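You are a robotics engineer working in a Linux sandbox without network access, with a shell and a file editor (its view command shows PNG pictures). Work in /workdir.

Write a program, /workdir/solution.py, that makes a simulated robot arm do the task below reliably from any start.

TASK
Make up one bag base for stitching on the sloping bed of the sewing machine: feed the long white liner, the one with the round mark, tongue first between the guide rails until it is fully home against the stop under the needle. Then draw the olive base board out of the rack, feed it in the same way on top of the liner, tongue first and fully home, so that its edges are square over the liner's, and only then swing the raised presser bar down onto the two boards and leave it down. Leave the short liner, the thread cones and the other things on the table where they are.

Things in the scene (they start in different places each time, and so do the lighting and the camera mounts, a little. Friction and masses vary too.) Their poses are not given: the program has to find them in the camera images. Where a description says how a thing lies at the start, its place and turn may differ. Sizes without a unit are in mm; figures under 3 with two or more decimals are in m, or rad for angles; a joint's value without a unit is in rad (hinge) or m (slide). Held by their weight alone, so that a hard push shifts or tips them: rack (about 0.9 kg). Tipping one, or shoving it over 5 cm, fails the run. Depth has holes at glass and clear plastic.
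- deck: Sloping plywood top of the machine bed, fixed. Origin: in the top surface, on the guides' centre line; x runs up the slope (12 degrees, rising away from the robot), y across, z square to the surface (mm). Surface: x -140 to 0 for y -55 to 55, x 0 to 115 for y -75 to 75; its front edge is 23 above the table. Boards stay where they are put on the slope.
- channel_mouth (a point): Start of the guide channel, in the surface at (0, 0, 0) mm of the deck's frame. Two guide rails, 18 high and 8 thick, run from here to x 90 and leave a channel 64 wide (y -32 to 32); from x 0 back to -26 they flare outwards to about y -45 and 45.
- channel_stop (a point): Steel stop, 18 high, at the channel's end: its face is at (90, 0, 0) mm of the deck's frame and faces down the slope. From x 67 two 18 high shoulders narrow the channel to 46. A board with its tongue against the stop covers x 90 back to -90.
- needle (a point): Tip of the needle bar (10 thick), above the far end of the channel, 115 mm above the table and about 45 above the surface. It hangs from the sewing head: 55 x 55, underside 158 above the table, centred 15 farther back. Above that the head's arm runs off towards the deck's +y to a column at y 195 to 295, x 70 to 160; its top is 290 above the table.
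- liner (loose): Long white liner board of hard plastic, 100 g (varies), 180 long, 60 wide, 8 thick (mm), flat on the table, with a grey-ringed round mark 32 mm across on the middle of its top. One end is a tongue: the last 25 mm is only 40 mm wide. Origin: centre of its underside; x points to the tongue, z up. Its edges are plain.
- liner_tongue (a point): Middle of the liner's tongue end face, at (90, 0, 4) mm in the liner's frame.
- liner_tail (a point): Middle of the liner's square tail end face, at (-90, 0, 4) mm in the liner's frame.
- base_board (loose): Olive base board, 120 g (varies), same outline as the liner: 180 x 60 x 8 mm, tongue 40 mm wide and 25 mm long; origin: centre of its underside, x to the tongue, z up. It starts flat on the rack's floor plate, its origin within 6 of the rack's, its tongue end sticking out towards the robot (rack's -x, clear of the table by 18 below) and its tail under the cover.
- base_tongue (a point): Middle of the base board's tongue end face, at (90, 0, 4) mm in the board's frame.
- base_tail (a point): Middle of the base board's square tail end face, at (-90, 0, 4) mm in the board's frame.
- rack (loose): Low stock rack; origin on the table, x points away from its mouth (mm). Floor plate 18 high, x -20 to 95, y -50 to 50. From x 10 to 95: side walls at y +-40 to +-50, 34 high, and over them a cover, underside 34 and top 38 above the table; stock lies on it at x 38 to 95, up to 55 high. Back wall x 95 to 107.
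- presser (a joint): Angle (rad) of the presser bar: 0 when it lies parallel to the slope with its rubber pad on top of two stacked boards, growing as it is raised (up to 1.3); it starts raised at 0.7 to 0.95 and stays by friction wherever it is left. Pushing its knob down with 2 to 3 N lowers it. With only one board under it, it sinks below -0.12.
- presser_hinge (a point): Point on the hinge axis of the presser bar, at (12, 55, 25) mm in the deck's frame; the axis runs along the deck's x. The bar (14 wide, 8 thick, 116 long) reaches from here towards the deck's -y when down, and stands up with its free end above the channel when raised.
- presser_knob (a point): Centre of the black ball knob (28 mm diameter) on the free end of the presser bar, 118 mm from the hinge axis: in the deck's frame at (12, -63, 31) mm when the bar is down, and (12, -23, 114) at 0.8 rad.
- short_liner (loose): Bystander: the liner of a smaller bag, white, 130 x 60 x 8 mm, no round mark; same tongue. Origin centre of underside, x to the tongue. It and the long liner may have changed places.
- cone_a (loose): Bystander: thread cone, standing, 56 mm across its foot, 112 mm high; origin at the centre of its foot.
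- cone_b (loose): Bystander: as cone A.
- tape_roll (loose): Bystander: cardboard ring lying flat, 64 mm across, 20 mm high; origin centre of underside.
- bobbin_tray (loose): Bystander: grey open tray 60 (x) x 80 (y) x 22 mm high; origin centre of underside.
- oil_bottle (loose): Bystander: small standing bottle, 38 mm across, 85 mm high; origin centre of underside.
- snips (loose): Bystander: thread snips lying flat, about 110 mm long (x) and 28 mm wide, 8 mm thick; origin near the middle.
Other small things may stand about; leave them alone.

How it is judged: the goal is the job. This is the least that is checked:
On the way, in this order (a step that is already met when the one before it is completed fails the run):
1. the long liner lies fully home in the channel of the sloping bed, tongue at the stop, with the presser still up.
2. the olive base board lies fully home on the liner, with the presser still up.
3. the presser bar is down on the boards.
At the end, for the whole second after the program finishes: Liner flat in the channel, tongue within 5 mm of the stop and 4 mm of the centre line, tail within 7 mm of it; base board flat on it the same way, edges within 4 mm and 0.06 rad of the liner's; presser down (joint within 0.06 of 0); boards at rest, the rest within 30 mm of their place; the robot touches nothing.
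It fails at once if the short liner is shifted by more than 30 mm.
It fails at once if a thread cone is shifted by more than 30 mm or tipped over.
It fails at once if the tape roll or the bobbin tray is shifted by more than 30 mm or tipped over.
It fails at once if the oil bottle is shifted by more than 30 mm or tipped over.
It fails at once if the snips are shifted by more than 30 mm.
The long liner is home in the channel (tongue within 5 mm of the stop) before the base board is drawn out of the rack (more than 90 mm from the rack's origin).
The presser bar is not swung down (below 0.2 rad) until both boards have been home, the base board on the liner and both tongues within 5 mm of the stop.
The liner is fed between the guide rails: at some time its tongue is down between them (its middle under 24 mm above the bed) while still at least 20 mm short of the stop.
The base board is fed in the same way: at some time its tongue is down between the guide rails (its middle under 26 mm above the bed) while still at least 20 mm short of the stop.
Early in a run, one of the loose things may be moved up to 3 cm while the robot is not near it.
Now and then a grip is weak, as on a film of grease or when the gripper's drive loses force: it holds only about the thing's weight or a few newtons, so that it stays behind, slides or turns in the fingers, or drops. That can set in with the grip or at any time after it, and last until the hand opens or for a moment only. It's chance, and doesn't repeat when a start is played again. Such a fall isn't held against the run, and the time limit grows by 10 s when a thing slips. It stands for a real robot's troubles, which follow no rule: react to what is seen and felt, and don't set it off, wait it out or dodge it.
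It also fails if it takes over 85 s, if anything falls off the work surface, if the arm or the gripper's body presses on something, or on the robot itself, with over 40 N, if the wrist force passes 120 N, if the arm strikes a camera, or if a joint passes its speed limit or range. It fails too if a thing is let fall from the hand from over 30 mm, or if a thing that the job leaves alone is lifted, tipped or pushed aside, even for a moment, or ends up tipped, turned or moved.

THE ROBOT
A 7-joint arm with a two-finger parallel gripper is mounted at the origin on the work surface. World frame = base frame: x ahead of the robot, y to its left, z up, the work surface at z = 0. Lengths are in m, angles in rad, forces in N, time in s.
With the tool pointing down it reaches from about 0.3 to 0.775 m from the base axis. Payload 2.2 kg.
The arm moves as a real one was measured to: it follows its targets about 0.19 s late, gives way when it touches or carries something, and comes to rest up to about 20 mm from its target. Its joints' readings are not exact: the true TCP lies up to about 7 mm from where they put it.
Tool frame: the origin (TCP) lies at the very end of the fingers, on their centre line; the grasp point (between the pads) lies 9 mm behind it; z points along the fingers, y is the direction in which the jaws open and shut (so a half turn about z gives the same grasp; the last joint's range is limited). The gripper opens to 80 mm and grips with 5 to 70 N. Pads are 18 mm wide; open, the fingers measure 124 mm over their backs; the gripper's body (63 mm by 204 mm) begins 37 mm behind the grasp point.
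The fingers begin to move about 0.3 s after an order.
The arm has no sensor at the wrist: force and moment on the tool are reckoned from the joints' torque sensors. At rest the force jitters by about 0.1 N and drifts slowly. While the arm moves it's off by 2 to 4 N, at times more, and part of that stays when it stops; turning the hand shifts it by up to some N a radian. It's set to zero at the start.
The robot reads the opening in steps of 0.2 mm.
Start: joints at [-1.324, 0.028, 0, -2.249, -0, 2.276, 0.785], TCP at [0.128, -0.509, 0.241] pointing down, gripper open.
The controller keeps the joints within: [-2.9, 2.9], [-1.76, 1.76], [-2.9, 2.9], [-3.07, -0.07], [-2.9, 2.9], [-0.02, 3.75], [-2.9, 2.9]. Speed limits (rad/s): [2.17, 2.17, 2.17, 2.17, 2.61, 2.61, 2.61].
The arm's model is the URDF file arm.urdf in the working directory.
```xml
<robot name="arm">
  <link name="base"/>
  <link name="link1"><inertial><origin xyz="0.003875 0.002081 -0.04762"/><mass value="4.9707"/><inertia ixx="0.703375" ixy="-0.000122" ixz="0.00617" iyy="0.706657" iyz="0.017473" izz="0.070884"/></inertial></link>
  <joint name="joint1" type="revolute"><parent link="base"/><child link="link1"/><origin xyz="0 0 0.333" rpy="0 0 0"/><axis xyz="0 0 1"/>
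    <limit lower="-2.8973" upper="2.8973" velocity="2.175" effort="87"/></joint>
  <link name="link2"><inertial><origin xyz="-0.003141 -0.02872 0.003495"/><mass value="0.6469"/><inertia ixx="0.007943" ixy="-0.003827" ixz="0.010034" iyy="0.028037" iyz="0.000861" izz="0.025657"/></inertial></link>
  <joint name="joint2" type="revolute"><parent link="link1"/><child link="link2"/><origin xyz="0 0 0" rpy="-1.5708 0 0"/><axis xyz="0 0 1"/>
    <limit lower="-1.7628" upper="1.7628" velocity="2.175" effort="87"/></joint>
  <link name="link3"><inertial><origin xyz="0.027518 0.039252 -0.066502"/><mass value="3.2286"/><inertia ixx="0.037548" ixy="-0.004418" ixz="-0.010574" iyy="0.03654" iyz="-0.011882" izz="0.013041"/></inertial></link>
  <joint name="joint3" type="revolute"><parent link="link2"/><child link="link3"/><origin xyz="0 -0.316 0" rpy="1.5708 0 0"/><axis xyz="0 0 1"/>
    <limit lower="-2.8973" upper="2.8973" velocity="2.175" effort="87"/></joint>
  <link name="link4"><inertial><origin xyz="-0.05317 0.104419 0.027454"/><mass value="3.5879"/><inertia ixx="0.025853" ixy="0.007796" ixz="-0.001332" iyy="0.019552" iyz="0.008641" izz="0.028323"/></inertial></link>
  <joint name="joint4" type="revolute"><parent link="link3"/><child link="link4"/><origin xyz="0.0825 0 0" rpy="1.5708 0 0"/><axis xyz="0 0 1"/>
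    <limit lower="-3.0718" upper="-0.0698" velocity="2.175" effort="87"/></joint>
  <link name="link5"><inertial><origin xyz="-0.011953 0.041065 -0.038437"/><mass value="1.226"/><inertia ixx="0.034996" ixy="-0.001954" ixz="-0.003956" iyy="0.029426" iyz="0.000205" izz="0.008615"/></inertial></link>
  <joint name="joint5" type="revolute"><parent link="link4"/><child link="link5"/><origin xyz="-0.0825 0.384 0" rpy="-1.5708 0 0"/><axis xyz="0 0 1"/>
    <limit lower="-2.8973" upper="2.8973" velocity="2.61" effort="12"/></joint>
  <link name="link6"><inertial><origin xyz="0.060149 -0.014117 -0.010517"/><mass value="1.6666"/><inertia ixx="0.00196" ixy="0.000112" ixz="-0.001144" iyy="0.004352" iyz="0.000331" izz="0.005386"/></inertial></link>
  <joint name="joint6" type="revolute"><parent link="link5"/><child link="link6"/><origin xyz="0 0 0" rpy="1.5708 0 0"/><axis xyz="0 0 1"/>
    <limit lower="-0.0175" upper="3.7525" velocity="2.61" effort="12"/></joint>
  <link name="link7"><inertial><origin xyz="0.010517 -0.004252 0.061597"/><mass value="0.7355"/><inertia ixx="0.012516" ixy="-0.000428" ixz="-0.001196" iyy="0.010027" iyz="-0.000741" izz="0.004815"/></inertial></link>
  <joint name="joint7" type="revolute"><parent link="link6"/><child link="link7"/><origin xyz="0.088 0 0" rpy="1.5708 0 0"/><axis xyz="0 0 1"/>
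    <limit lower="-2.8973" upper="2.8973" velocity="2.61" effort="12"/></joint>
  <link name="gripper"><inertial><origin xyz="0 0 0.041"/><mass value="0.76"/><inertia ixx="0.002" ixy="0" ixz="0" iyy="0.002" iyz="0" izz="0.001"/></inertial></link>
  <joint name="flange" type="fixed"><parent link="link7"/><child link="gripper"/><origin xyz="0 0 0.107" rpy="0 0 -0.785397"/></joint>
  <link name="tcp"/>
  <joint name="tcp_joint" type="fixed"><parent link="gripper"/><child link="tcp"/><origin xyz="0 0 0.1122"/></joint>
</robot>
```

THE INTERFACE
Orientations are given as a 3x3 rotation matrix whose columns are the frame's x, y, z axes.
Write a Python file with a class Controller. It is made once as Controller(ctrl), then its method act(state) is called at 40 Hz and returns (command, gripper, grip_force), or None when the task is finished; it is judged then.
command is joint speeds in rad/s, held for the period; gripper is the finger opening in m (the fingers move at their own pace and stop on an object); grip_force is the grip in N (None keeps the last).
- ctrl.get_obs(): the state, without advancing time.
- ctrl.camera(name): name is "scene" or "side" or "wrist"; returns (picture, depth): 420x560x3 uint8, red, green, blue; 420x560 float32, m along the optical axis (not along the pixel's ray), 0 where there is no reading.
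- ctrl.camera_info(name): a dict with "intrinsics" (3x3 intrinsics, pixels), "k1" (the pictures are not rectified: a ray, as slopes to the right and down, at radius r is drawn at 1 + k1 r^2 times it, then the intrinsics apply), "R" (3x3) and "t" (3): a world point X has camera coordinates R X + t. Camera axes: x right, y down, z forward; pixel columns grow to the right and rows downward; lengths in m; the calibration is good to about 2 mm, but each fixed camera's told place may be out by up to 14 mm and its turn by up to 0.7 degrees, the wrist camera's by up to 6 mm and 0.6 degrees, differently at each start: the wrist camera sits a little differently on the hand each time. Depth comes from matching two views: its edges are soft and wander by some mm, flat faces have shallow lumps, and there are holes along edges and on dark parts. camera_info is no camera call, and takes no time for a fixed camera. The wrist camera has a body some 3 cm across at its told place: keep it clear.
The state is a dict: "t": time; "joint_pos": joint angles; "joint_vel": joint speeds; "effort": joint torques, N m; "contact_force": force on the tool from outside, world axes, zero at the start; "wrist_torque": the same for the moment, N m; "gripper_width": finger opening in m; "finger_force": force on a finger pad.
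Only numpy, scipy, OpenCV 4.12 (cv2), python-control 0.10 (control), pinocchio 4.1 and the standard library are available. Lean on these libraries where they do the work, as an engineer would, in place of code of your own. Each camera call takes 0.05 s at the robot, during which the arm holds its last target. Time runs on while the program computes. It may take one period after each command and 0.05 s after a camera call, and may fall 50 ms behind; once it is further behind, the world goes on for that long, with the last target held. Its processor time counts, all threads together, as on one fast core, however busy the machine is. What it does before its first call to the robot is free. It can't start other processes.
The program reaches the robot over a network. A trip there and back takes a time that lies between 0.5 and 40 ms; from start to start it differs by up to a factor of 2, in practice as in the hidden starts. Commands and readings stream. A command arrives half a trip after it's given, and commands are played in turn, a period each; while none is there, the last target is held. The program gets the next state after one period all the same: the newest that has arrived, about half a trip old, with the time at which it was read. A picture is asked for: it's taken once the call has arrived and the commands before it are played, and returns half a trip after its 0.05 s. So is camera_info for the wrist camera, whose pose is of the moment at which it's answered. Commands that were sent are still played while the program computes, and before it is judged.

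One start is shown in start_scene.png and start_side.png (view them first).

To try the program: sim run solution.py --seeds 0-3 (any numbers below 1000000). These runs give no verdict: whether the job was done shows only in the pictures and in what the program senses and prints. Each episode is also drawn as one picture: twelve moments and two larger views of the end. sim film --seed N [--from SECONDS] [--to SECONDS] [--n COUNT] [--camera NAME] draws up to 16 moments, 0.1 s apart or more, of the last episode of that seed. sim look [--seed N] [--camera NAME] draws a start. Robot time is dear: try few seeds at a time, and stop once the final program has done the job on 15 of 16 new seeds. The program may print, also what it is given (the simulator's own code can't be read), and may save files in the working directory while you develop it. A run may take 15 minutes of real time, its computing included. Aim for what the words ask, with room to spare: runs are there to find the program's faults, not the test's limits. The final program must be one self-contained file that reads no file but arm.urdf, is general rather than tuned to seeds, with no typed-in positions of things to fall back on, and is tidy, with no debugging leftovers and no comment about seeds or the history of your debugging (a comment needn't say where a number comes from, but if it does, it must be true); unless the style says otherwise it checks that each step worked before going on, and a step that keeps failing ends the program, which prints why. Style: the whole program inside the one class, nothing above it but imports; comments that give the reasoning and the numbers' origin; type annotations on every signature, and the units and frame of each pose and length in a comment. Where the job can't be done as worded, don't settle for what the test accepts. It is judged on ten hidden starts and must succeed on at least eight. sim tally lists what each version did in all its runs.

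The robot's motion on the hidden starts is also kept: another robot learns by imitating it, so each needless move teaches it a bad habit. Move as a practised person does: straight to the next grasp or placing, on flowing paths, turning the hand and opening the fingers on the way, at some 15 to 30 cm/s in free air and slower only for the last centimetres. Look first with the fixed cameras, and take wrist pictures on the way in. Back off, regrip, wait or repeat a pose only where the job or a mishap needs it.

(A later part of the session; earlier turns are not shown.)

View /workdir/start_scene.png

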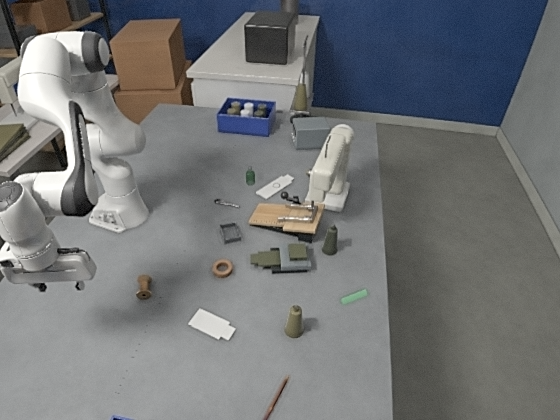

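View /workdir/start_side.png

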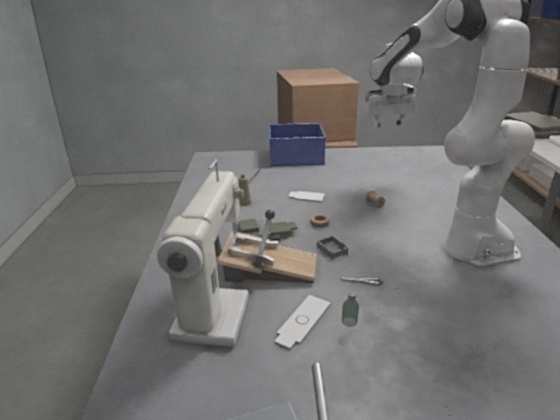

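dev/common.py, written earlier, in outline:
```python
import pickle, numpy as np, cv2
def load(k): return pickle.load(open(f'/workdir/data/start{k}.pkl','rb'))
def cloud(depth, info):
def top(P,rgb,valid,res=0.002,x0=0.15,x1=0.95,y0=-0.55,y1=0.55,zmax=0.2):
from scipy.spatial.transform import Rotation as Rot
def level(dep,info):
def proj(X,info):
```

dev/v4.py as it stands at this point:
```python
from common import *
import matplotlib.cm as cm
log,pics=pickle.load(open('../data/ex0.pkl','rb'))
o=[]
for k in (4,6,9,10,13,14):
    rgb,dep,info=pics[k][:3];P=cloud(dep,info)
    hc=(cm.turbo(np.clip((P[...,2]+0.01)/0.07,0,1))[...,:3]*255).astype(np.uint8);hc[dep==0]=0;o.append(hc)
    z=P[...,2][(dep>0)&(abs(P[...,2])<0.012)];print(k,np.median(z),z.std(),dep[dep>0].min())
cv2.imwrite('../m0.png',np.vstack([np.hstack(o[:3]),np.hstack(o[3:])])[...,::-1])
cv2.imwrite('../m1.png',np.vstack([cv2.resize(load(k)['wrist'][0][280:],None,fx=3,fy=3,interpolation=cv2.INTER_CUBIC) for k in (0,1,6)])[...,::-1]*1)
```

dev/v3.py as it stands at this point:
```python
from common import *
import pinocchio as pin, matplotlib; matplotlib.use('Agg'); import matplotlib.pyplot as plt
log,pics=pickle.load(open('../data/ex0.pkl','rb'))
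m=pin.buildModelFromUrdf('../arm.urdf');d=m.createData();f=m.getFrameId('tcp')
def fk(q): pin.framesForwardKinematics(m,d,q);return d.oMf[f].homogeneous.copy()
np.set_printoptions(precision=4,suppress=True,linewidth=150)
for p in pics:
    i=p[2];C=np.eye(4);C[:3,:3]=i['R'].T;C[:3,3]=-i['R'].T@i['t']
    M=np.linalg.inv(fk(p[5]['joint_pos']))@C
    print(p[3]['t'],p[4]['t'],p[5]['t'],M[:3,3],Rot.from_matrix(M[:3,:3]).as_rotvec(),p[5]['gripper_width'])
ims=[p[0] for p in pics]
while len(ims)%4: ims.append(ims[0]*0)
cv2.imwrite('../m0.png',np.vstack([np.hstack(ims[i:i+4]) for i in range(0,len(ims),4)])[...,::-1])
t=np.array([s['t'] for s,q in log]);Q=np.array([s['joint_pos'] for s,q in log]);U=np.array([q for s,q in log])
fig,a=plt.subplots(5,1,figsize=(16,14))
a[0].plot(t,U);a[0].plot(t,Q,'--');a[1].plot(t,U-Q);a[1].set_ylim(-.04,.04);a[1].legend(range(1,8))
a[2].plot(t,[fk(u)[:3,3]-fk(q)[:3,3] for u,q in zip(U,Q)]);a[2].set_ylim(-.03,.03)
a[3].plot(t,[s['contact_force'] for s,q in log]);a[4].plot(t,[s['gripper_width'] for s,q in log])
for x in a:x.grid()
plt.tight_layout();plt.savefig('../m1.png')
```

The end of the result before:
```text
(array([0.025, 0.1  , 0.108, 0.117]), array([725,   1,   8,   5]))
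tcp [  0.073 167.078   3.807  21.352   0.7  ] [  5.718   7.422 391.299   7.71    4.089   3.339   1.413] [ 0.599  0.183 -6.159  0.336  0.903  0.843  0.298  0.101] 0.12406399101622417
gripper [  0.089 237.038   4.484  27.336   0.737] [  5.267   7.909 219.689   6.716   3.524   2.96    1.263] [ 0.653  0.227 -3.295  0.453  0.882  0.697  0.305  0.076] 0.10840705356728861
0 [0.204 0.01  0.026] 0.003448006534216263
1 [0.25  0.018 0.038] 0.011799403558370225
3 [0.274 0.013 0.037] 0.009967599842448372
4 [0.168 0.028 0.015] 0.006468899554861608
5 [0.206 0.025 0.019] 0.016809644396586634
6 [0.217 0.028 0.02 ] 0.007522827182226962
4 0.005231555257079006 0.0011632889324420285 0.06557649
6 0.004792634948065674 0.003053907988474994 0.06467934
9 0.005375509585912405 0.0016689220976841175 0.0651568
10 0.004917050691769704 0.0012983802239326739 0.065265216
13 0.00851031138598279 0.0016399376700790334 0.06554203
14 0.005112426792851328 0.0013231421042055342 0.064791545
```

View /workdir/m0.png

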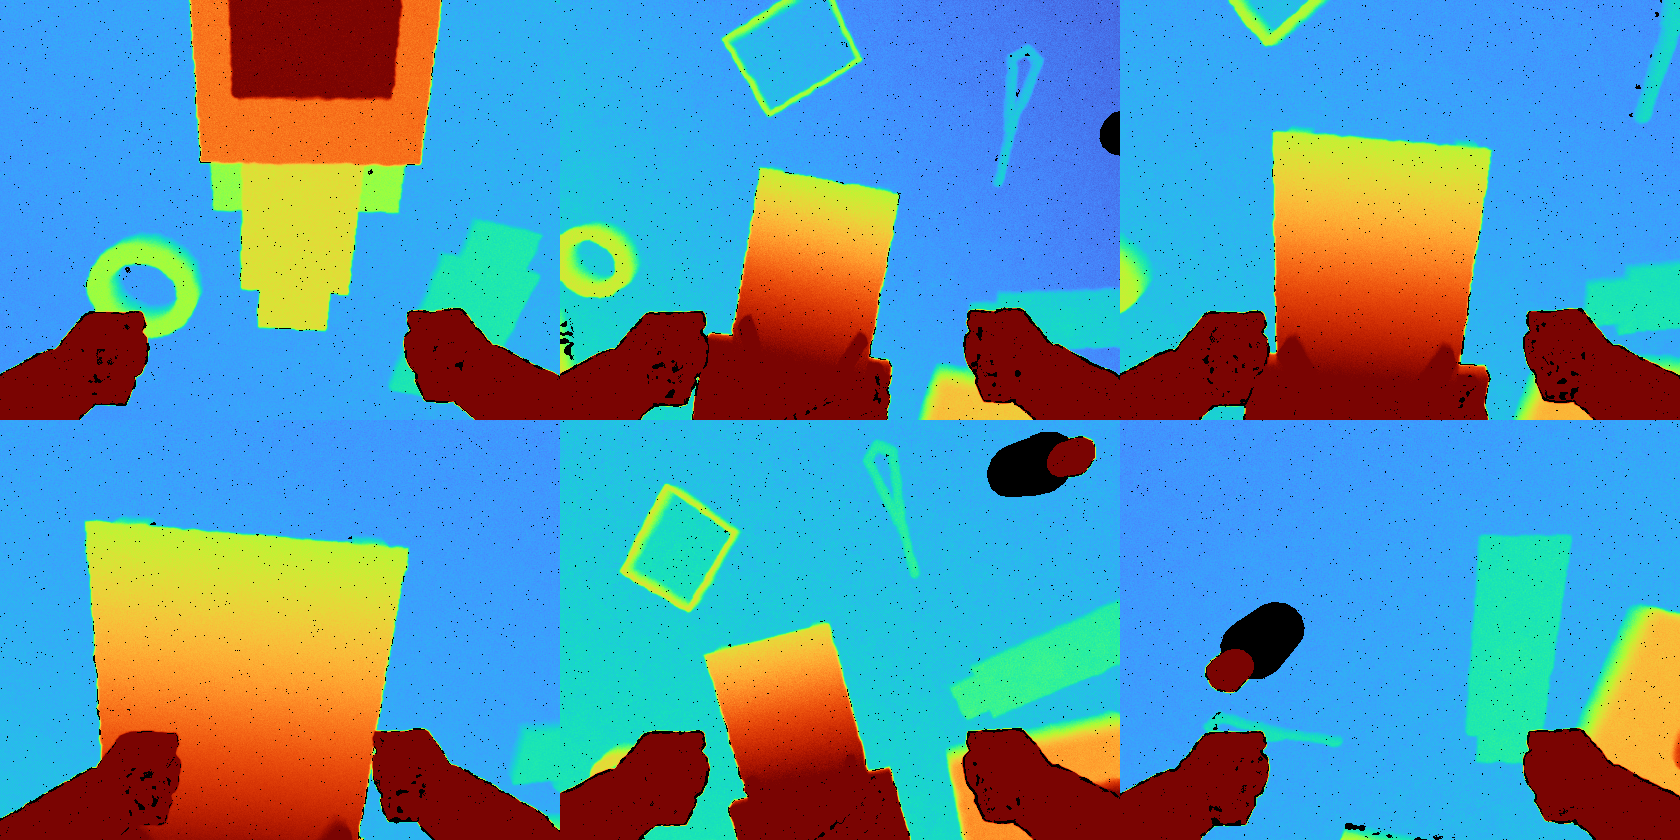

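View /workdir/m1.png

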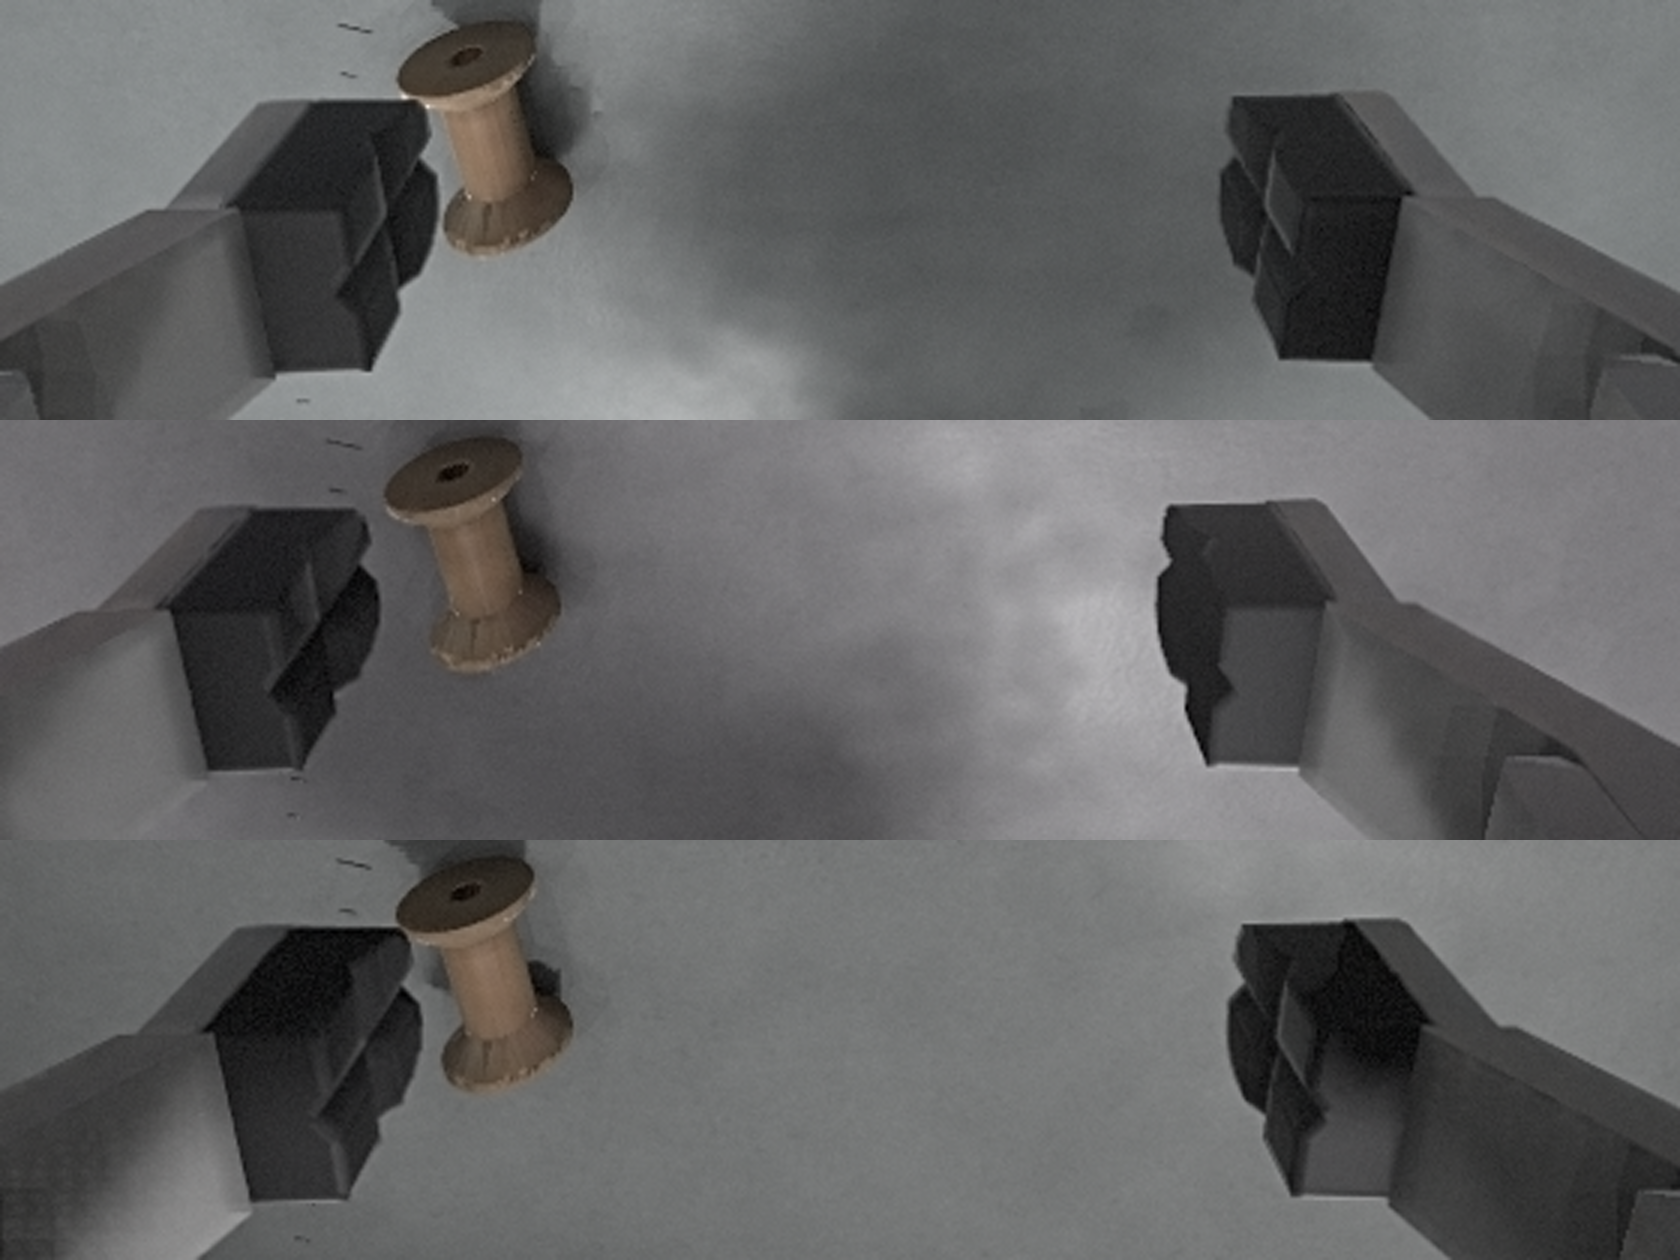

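```bash
cd /workdir/dev; cat >> common.py <<'E'
import pinocchio as pin
_m=pin.buildModelFromUrdf('/workdir/arm.urdf');_d=_m.createData();_f=_m.getFrameId('tcp')
def fk(q): pin.framesForwardKinematics(_m,_d,q);return _d.oMf[_f].homogeneous.copy()
np.set_printoptions(precision=4,suppress=True,linewidth=170)
import matplotlib; matplotlib.use('Agg'); import matplotlib.pyplot as plt
E
cat > v5.py <<'E'
from common import *
fig,a=plt.subplots(3,3,figsize=(20,15))
for k in range(12):
    d=load(k);rgb,dep,info=d['wrist'];T=fk(d['s']['joint_pos'])
    P=cloud(dep,info);L=(P-T[:3,3])@T[:3,:3]*1000
    C=(-info['R'].T@info['t']-T[:3,3])@T[:3,:3]*1000
    g=cv2.morphologyEx(np.where(dep>0,dep,1).astype(np.float32),cv2.MORPH_GRADIENT,np.ones((5,5)))
    m=(dep>0)&(dep<0.14)&(g<0.006);p=L[m]
    t=(dep>0.2)&(abs(P[...,2])<0.02);w=np.linalg.lstsq(np.c_[P[t][:,:2]-T[:2,3],np.ones(t.sum())],P[t][:,2],rcond=None)[0]
    o=[]
    for sg in (-1,1):
        f=p[p[:,1]*sg>0]
        o+= [np.percentile(f[:,2],99.5),np.percentile(f[f[:,2]>-20][:,0],95),np.percentile(f[:,1]*sg,1)]
    print(k,C.round(1),round(info['intrinsics'][0,0]),np.round(o,1),w)
    if k<3:
        a[k,0].scatter(p[:,1],p[:,2],c=p[:,0],s=1);a[k,1].scatter(p[:,0],p[:,2],c=abs(p[:,1]),s=1);a[k,2].scatter(p[:,1],p[:,0],c=p[:,2],s=1)
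for x in a.flat:x.grid();x.set_aspect('equal')
plt.tight_layout();plt.savefig('../m1.png',dpi=90)
E
python3 v5.py
```

View /workdir/m1.png

```text
0 [ 65.3   4.4 -92.4] 351 [-6.6  5.3 37.3 -5.6  5.3 42.1] [-0.0015 -0.0083  0.0052]
1 [ 65.3   4.4 -92.4] 351 [-5.3  5.7 43.7 -6.3  6.3 35.8] [-0.0075 -0.0091  0.0049]
2 [ 65.3   4.4 -92.5] 351 [-3.6  3.7 39.4 -4.5  3.4 40.6] [-0.014  -0.0135  0.0018]
3 [ 65.3   4.4 -92.4] 351 [-6.8  9.  39.3 -7.1  8.9 40.2] [-0.0055 -0.0085  0.0059]
4 [ 65.3   4.4 -92.4] 351 [-0.5  9.1  0.7 -1.2  9.6  1. ] [-0.0073 -0.0076 -0.0013]
5 [ 65.3   4.4 -92.5] 351 [-2.2 12.4  0.7 -3.2 12.1  0.8] [-0.0103 -0.0122  0.0003]
6 [ 65.3   4.3 -92.4] 351 [-8.1  8.1 37.9 -8.8  8.6 41.7] [-0.0067 -0.0085  0.0075]
7 [ 65.3   4.3 -92.5] 351 [-5.1  8.3 41.3 -6.5  8.9 37.8] [-0.0117 -0.0066  0.006 ]
8 [ 65.3   4.4 -92.4] 351 [-5.1  7.  42.2 -6.9  6.6 37.6] [-0.0147 -0.0117  0.0046]
9 [ 65.3   4.4 -92.5] 351 [-6.5  8.  37.5 -6.2  8.2 42.1] [-0.0095 -0.0187  0.0053]
10 [ 65.3   4.4 -92.5] 351 [-2.2  4.5  7.  -2.9  4.8 12.7] [-0.0023 -0.0101  0.001 ]
11 [ 65.3   4.4 -92.5] 351 [-3.   3.5 38.5 -4.   3.4 41.1] [-0.018  -0.0125  0.0012]
```

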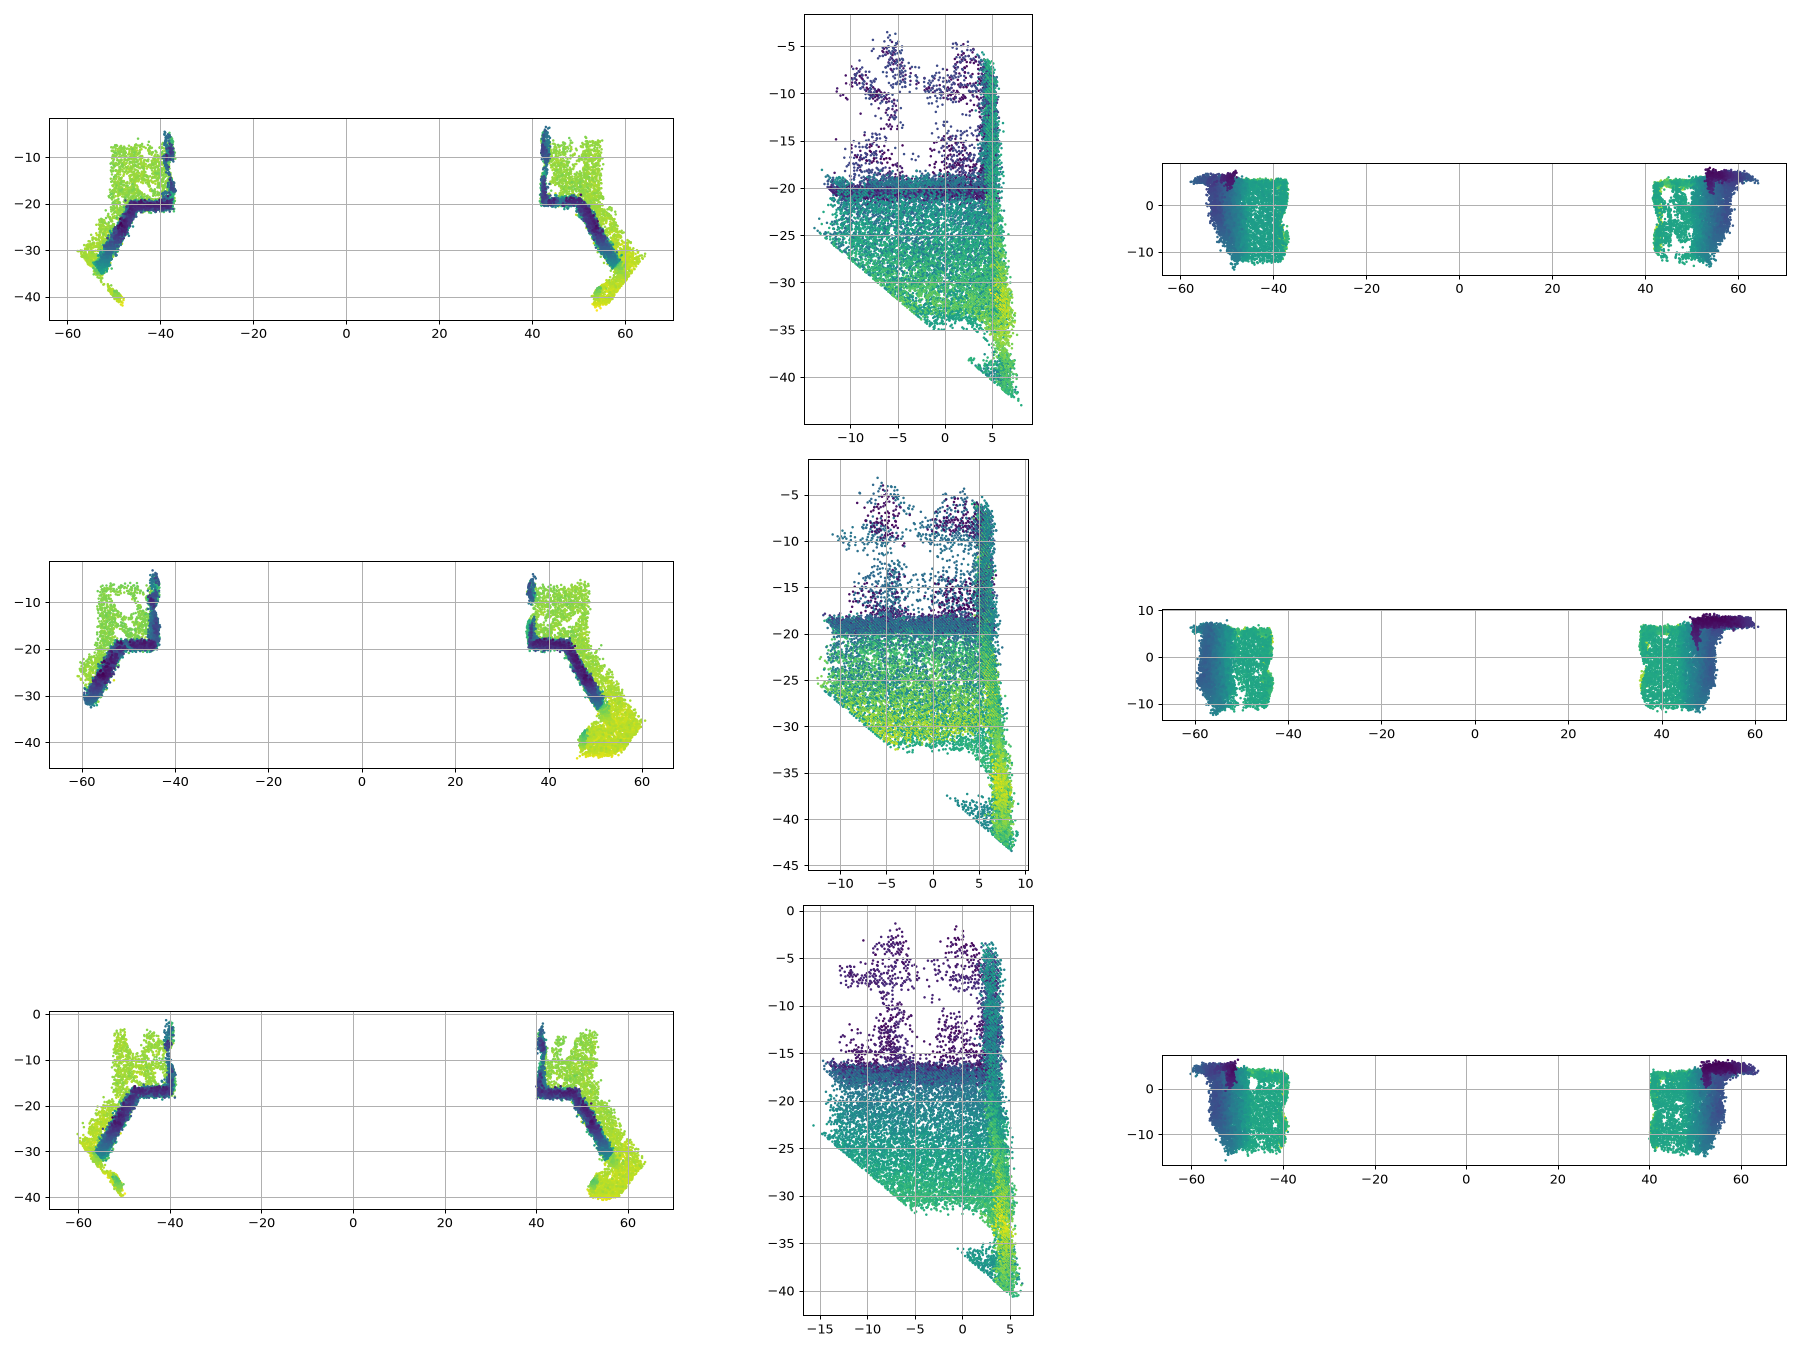

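```bash
cd /workdir/dev; cat > v6.py <<'E'
from common import *
import matplotlib.cm as cm
o=[];r=[]
for k in (4,5,10):
    rgb,dep,info=load(k)['wrist']
    hc=(cm.turbo(np.clip((dep-0.05)/0.35,0,1))[...,:3]*255).astype(np.uint8);hc[dep==0]=0;o.append(hc);r.append(rgb)
s=[]
for k,n in ((4,'scene'),(8,'scene'),(8,'side')):
    rgb,dep,info=load(k)[n];i2=level(dep,info)[0];P=cloud(dep,i2)
    hc=(cm.turbo(np.clip((P[...,2]+0.01)/0.13,0,1))[...,:3]*255).astype(np.uint8);hc[dep==0]=0;s.append(cv2.resize(hc[130:360,150:430],(560,460),interpolation=0))
cv2.imwrite('../m0.png',np.vstack([np.hstack(o),np.hstack(r),np.hstack(s)])[...,::-1])
E
python3 v6.py
```

View /workdir/m0.png

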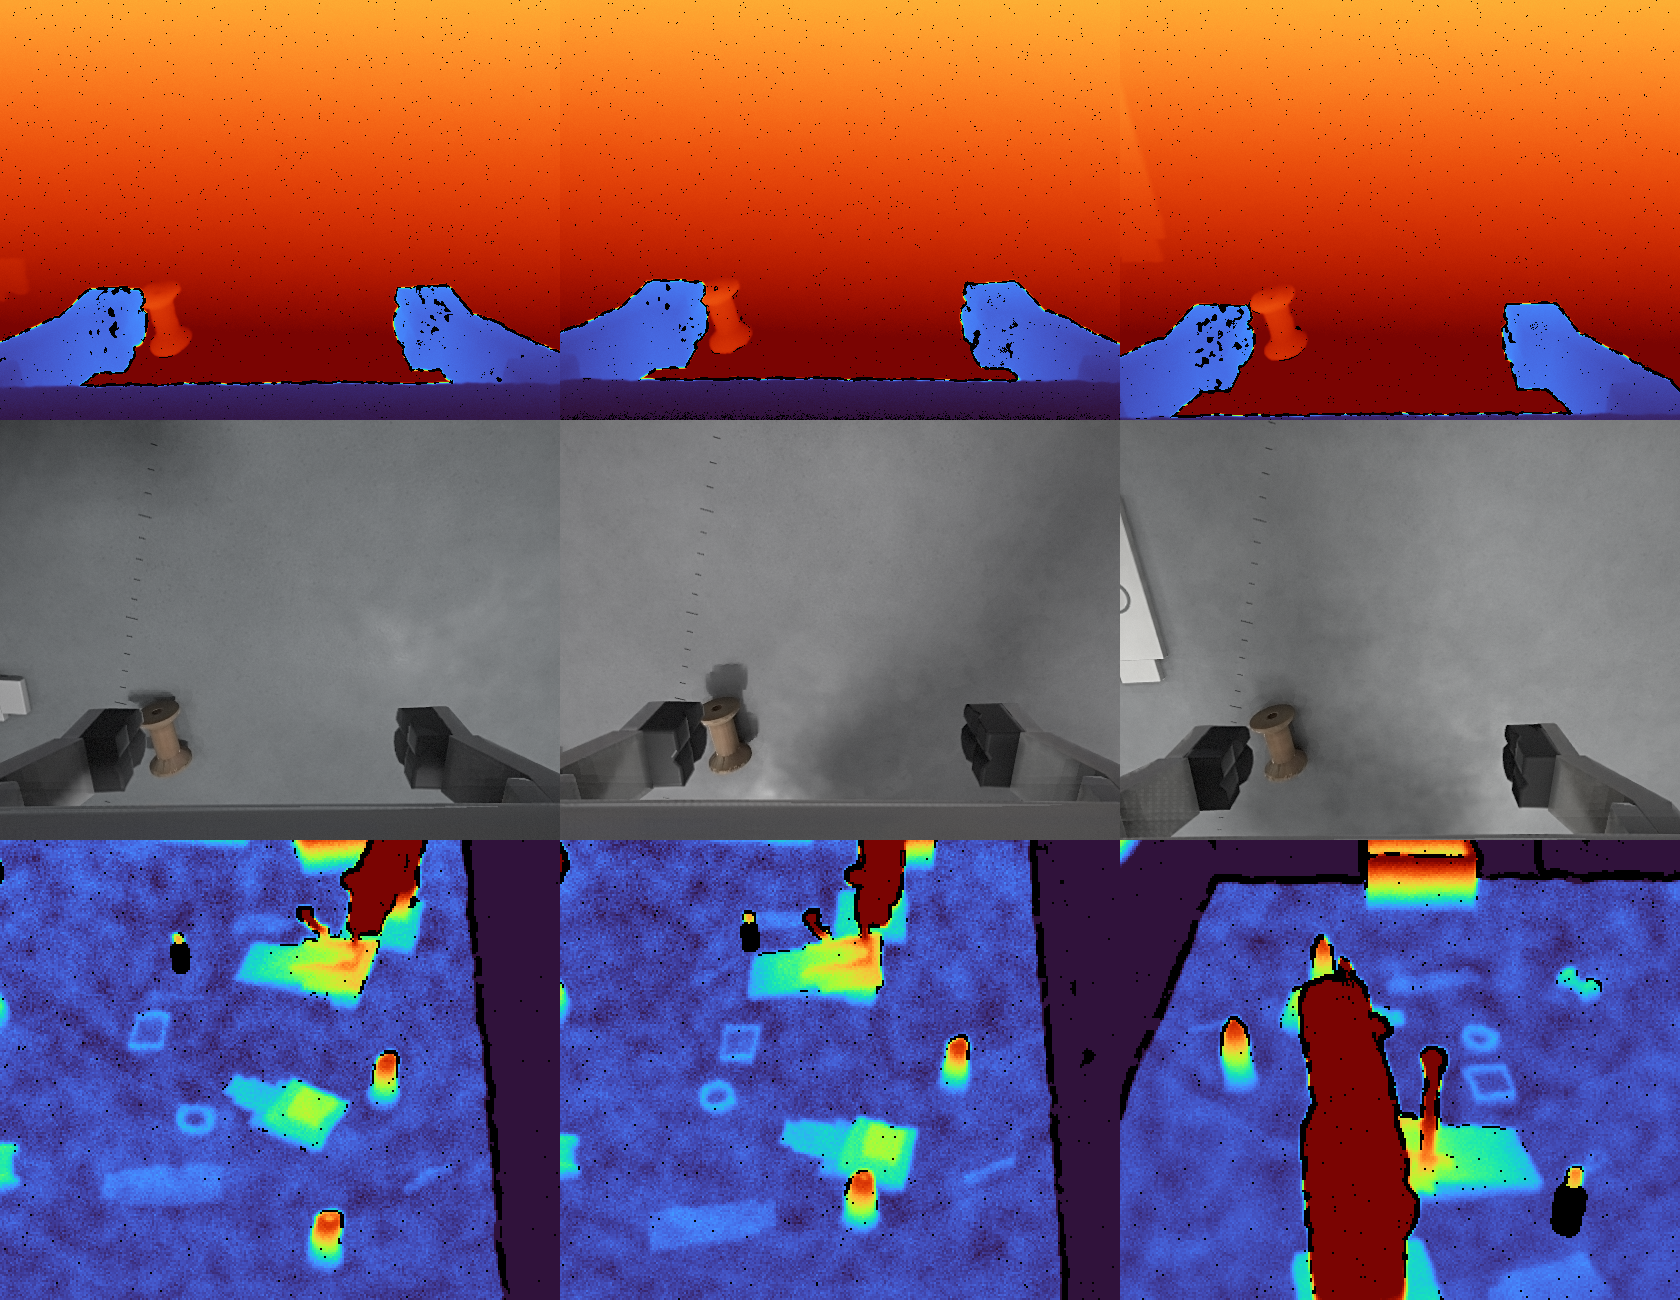

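```bash
cd /workdir/dev; cat > ident2.py <<'E'
from common import *
from scipy.optimize import least_squares
log,pics=pickle.load(open('../data/ex0.pkl','rb'))
m=_m if False else pin.buildModelFromUrdf('../arm.urdf');d=m.createData()
t=np.array([s['t'] for s,q in log]);Q=np.array([s['joint_pos'] for s,q in log]);V=np.array([s['joint_vel'] for s,q in log]);U=np.array([q for s,q in log]);E=np.array([s['effort'] for s,q in log])
G=np.array([pin.computeGeneralizedGravity(m,d,q).copy() for q in Q])
fig,a=plt.subplots(7,2,figsize=(20,15))
for j in range(7):
    a[j,0].plot(t,(E-G)[:,j]);a[j,0].plot(t,np.tanh(V[:,j]/0.01)*0.5);a[j,0].grid()
    Ud=np.interp(t-0.06,t,U[:,j])
    a[j,1].plot(V[:,j],Ud-Q[:,j],'.-',ms=2,lw=.4);a[j,1].set_xlim(-.25,.25);a[j,1].set_ylim(-.08,.08);a[j,1].grid()
plt.tight_layout();plt.savefig('../m1.png',dpi=90)
E
python3 ident2.py
```

View /workdir/m1.png

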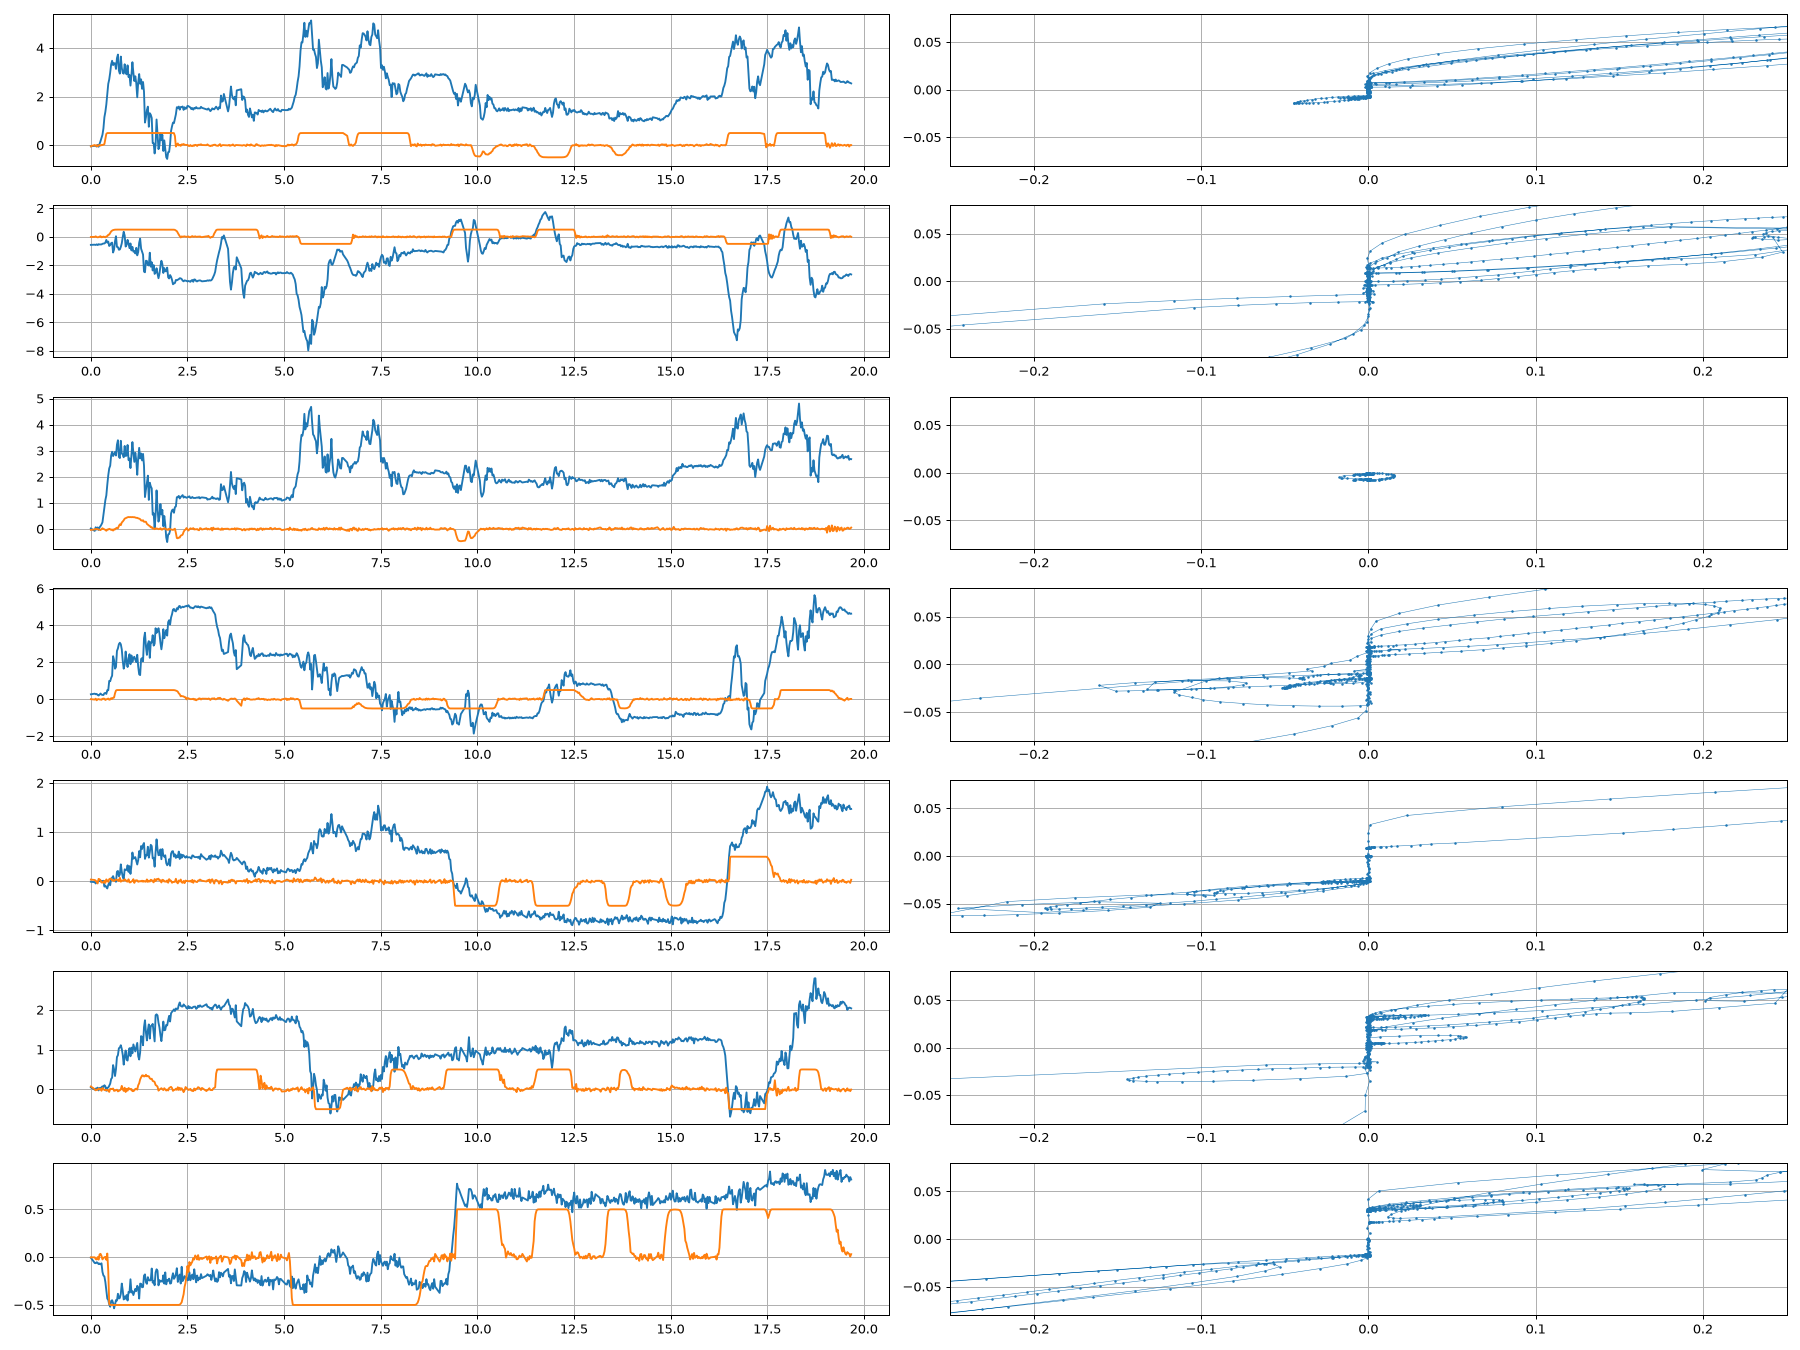

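```bash
cd /workdir/dev; cat > ident3.py <<'E'
from common import *
from scipy.optimize import least_squares
log,pics=pickle.load(open('../data/ex0.pkl','rb'))
m=pin.buildModelFromUrdf('../arm.urdf');d=m.createData()
g=lambda k:np.array([s[k] for s,q in log])
t=g('t');Q=g('joint_pos');V=g('joint_vel');U=np.array([q for s,q in log]);E=g('effort');W=np.c_[g('contact_force'),g('wrist_torque')]
G=np.array([pin.computeGeneralizedGravity(m,d,q).copy() for q in Q])
Jf=lambda fr:np.array([pin.computeFrameJacobian(m,d,q,m.getFrameId(fr),pin.LOCAL_WORLD_ALIGNED).copy() for q in Q])
ok=np.ones(len(t),bool)
for i in np.where(np.diff(t)>0.03)[0]: ok[max(0,i-3):i+6]=False
A=np.gradient(V,t,axis=0)
for wf in ('tcp','gripper'):
 tau=E-G+np.einsum('nai,na->ni',Jf(wf),W)
 for fr in ('tcp','gripper'):
  J=Jf(fr);JL=np.einsum('nai,naj->nij',J[:,:3],J[:,:3]);JR=np.einsum('nai,naj->nij',J[:,3:],J[:,3:])
  def res(x):
    e=np.stack([np.interp(t-x[0],t,U[:,j]) for j in range(7)],1)-Q
    return (x[5:12]*e+np.einsum('nij,nj->ni',x[1]*JL+x[2]*JR,e)-x[12:19]*V-np.einsum('nij,nj->ni',x[3]*JL+x[4]*JR,V)-tau+x[19:26])[ok].ravel()
  s=least_squares(res,np.r_[0.06,400,15,37,2,40,30,50,25,35,25,10,4,6,5,5,3,2,1,np.zeros(7)],loss='soft_l1',f_scale=0.1)
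  print(wf,fr,np.median(abs(s.fun)),s.x[:5],'\n',s.x[5:12],s.x[12:19],s.x[19:])
tau=E-G+np.einsum('nai,na->ni',Jf('tcp'),W)
I=np.array([pin.rnea(m,d,q,v,a)-pin.computeGeneralizedGravity(m,d,q).copy() for q,v,a in zip(Q,V,A)])
for j in range(7):
    k=ok&(abs(V[:,j])>0.02)
    if k.sum()>20:
        X=np.c_[np.sign(V[k,j]),V[k,j],A[k,j],np.ones(k.sum())];w=np.linalg.lstsq(X,(tau-I)[k,j],rcond=None)[0];print(j,w,np.std(X@w-(tau-I)[k,j]))
E
python3 ident3.py
```

```text
tcp tcp 0.09767777321122434 [  0.1158 232.8068  11.5861  18.5197   1.4938] 
 [58.3069 45.1646 21.6377 22.4333 21.2566 29.4231 11.9983] [ 7.14    7.7501 11.2122  5.3127  1.4842  3.1364  1.2563] [-0.0607 -0.466  -0.2079  0.1214 -0.3875 -0.1601 -0.0444]
tcp gripper 0.08358160895070156 [  0.1253 325.2187  15.7954  24.3043   1.9038] 
 [48.0432 37.214  33.9641 24.6078 24.5064 29.7932  9.9044] [ 5.8391  7.3234 31.9027  5.0331  1.643   2.5203  0.8745] [-0.0342 -0.4702 -0.1628  0.1947 -0.3488 -0.142  -0.044 ]
gripper tcp 0.07634600103807429 [  0.1118 222.8731   8.05    18.5241   1.0919] 
 [57.0216 42.6281 28.21   27.4369 29.2809 23.8375 13.8751] [ 7.1567  7.5897 10.1842  6.0302  2.5574  2.2973  1.5306] [-0.0314 -0.6344 -0.0685  0.2992 -0.0695  0.0854 -0.051 ]
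gripper gripper 0.06673859891033249 [  0.1241 334.1494  11.8234  26.0616   1.4518] 
 [45.3143 33.6914 39.2857 28.2446 32.9009 24.6655 12.0274] [ 5.5073  6.8866 28.5542  5.635   2.6498  1.7653  1.1346] [-0.0049 -0.5964 -0.0371  0.3475 -0.0271  0.1015 -0.0479]
0 [ 0.856  -0.4885 -0.3024  0.0102] 0.13085583419645433
1 [ 1.0688  0.2925  0.0656 -1.3387] 0.257981266261949
3 [0.5916 0.5985 0.2569 0.7391] 0.27480850371580756
4 [ 0.5762  0.0779  0.1768 -0.2398] 0.07749074658233698
5 [ 0.988  -0.3814  0.1109 -0.0243] 0.394163906031602
6 [ 0.4512 -0.053   0.0237  0.0097] 0.040965711711182795
```

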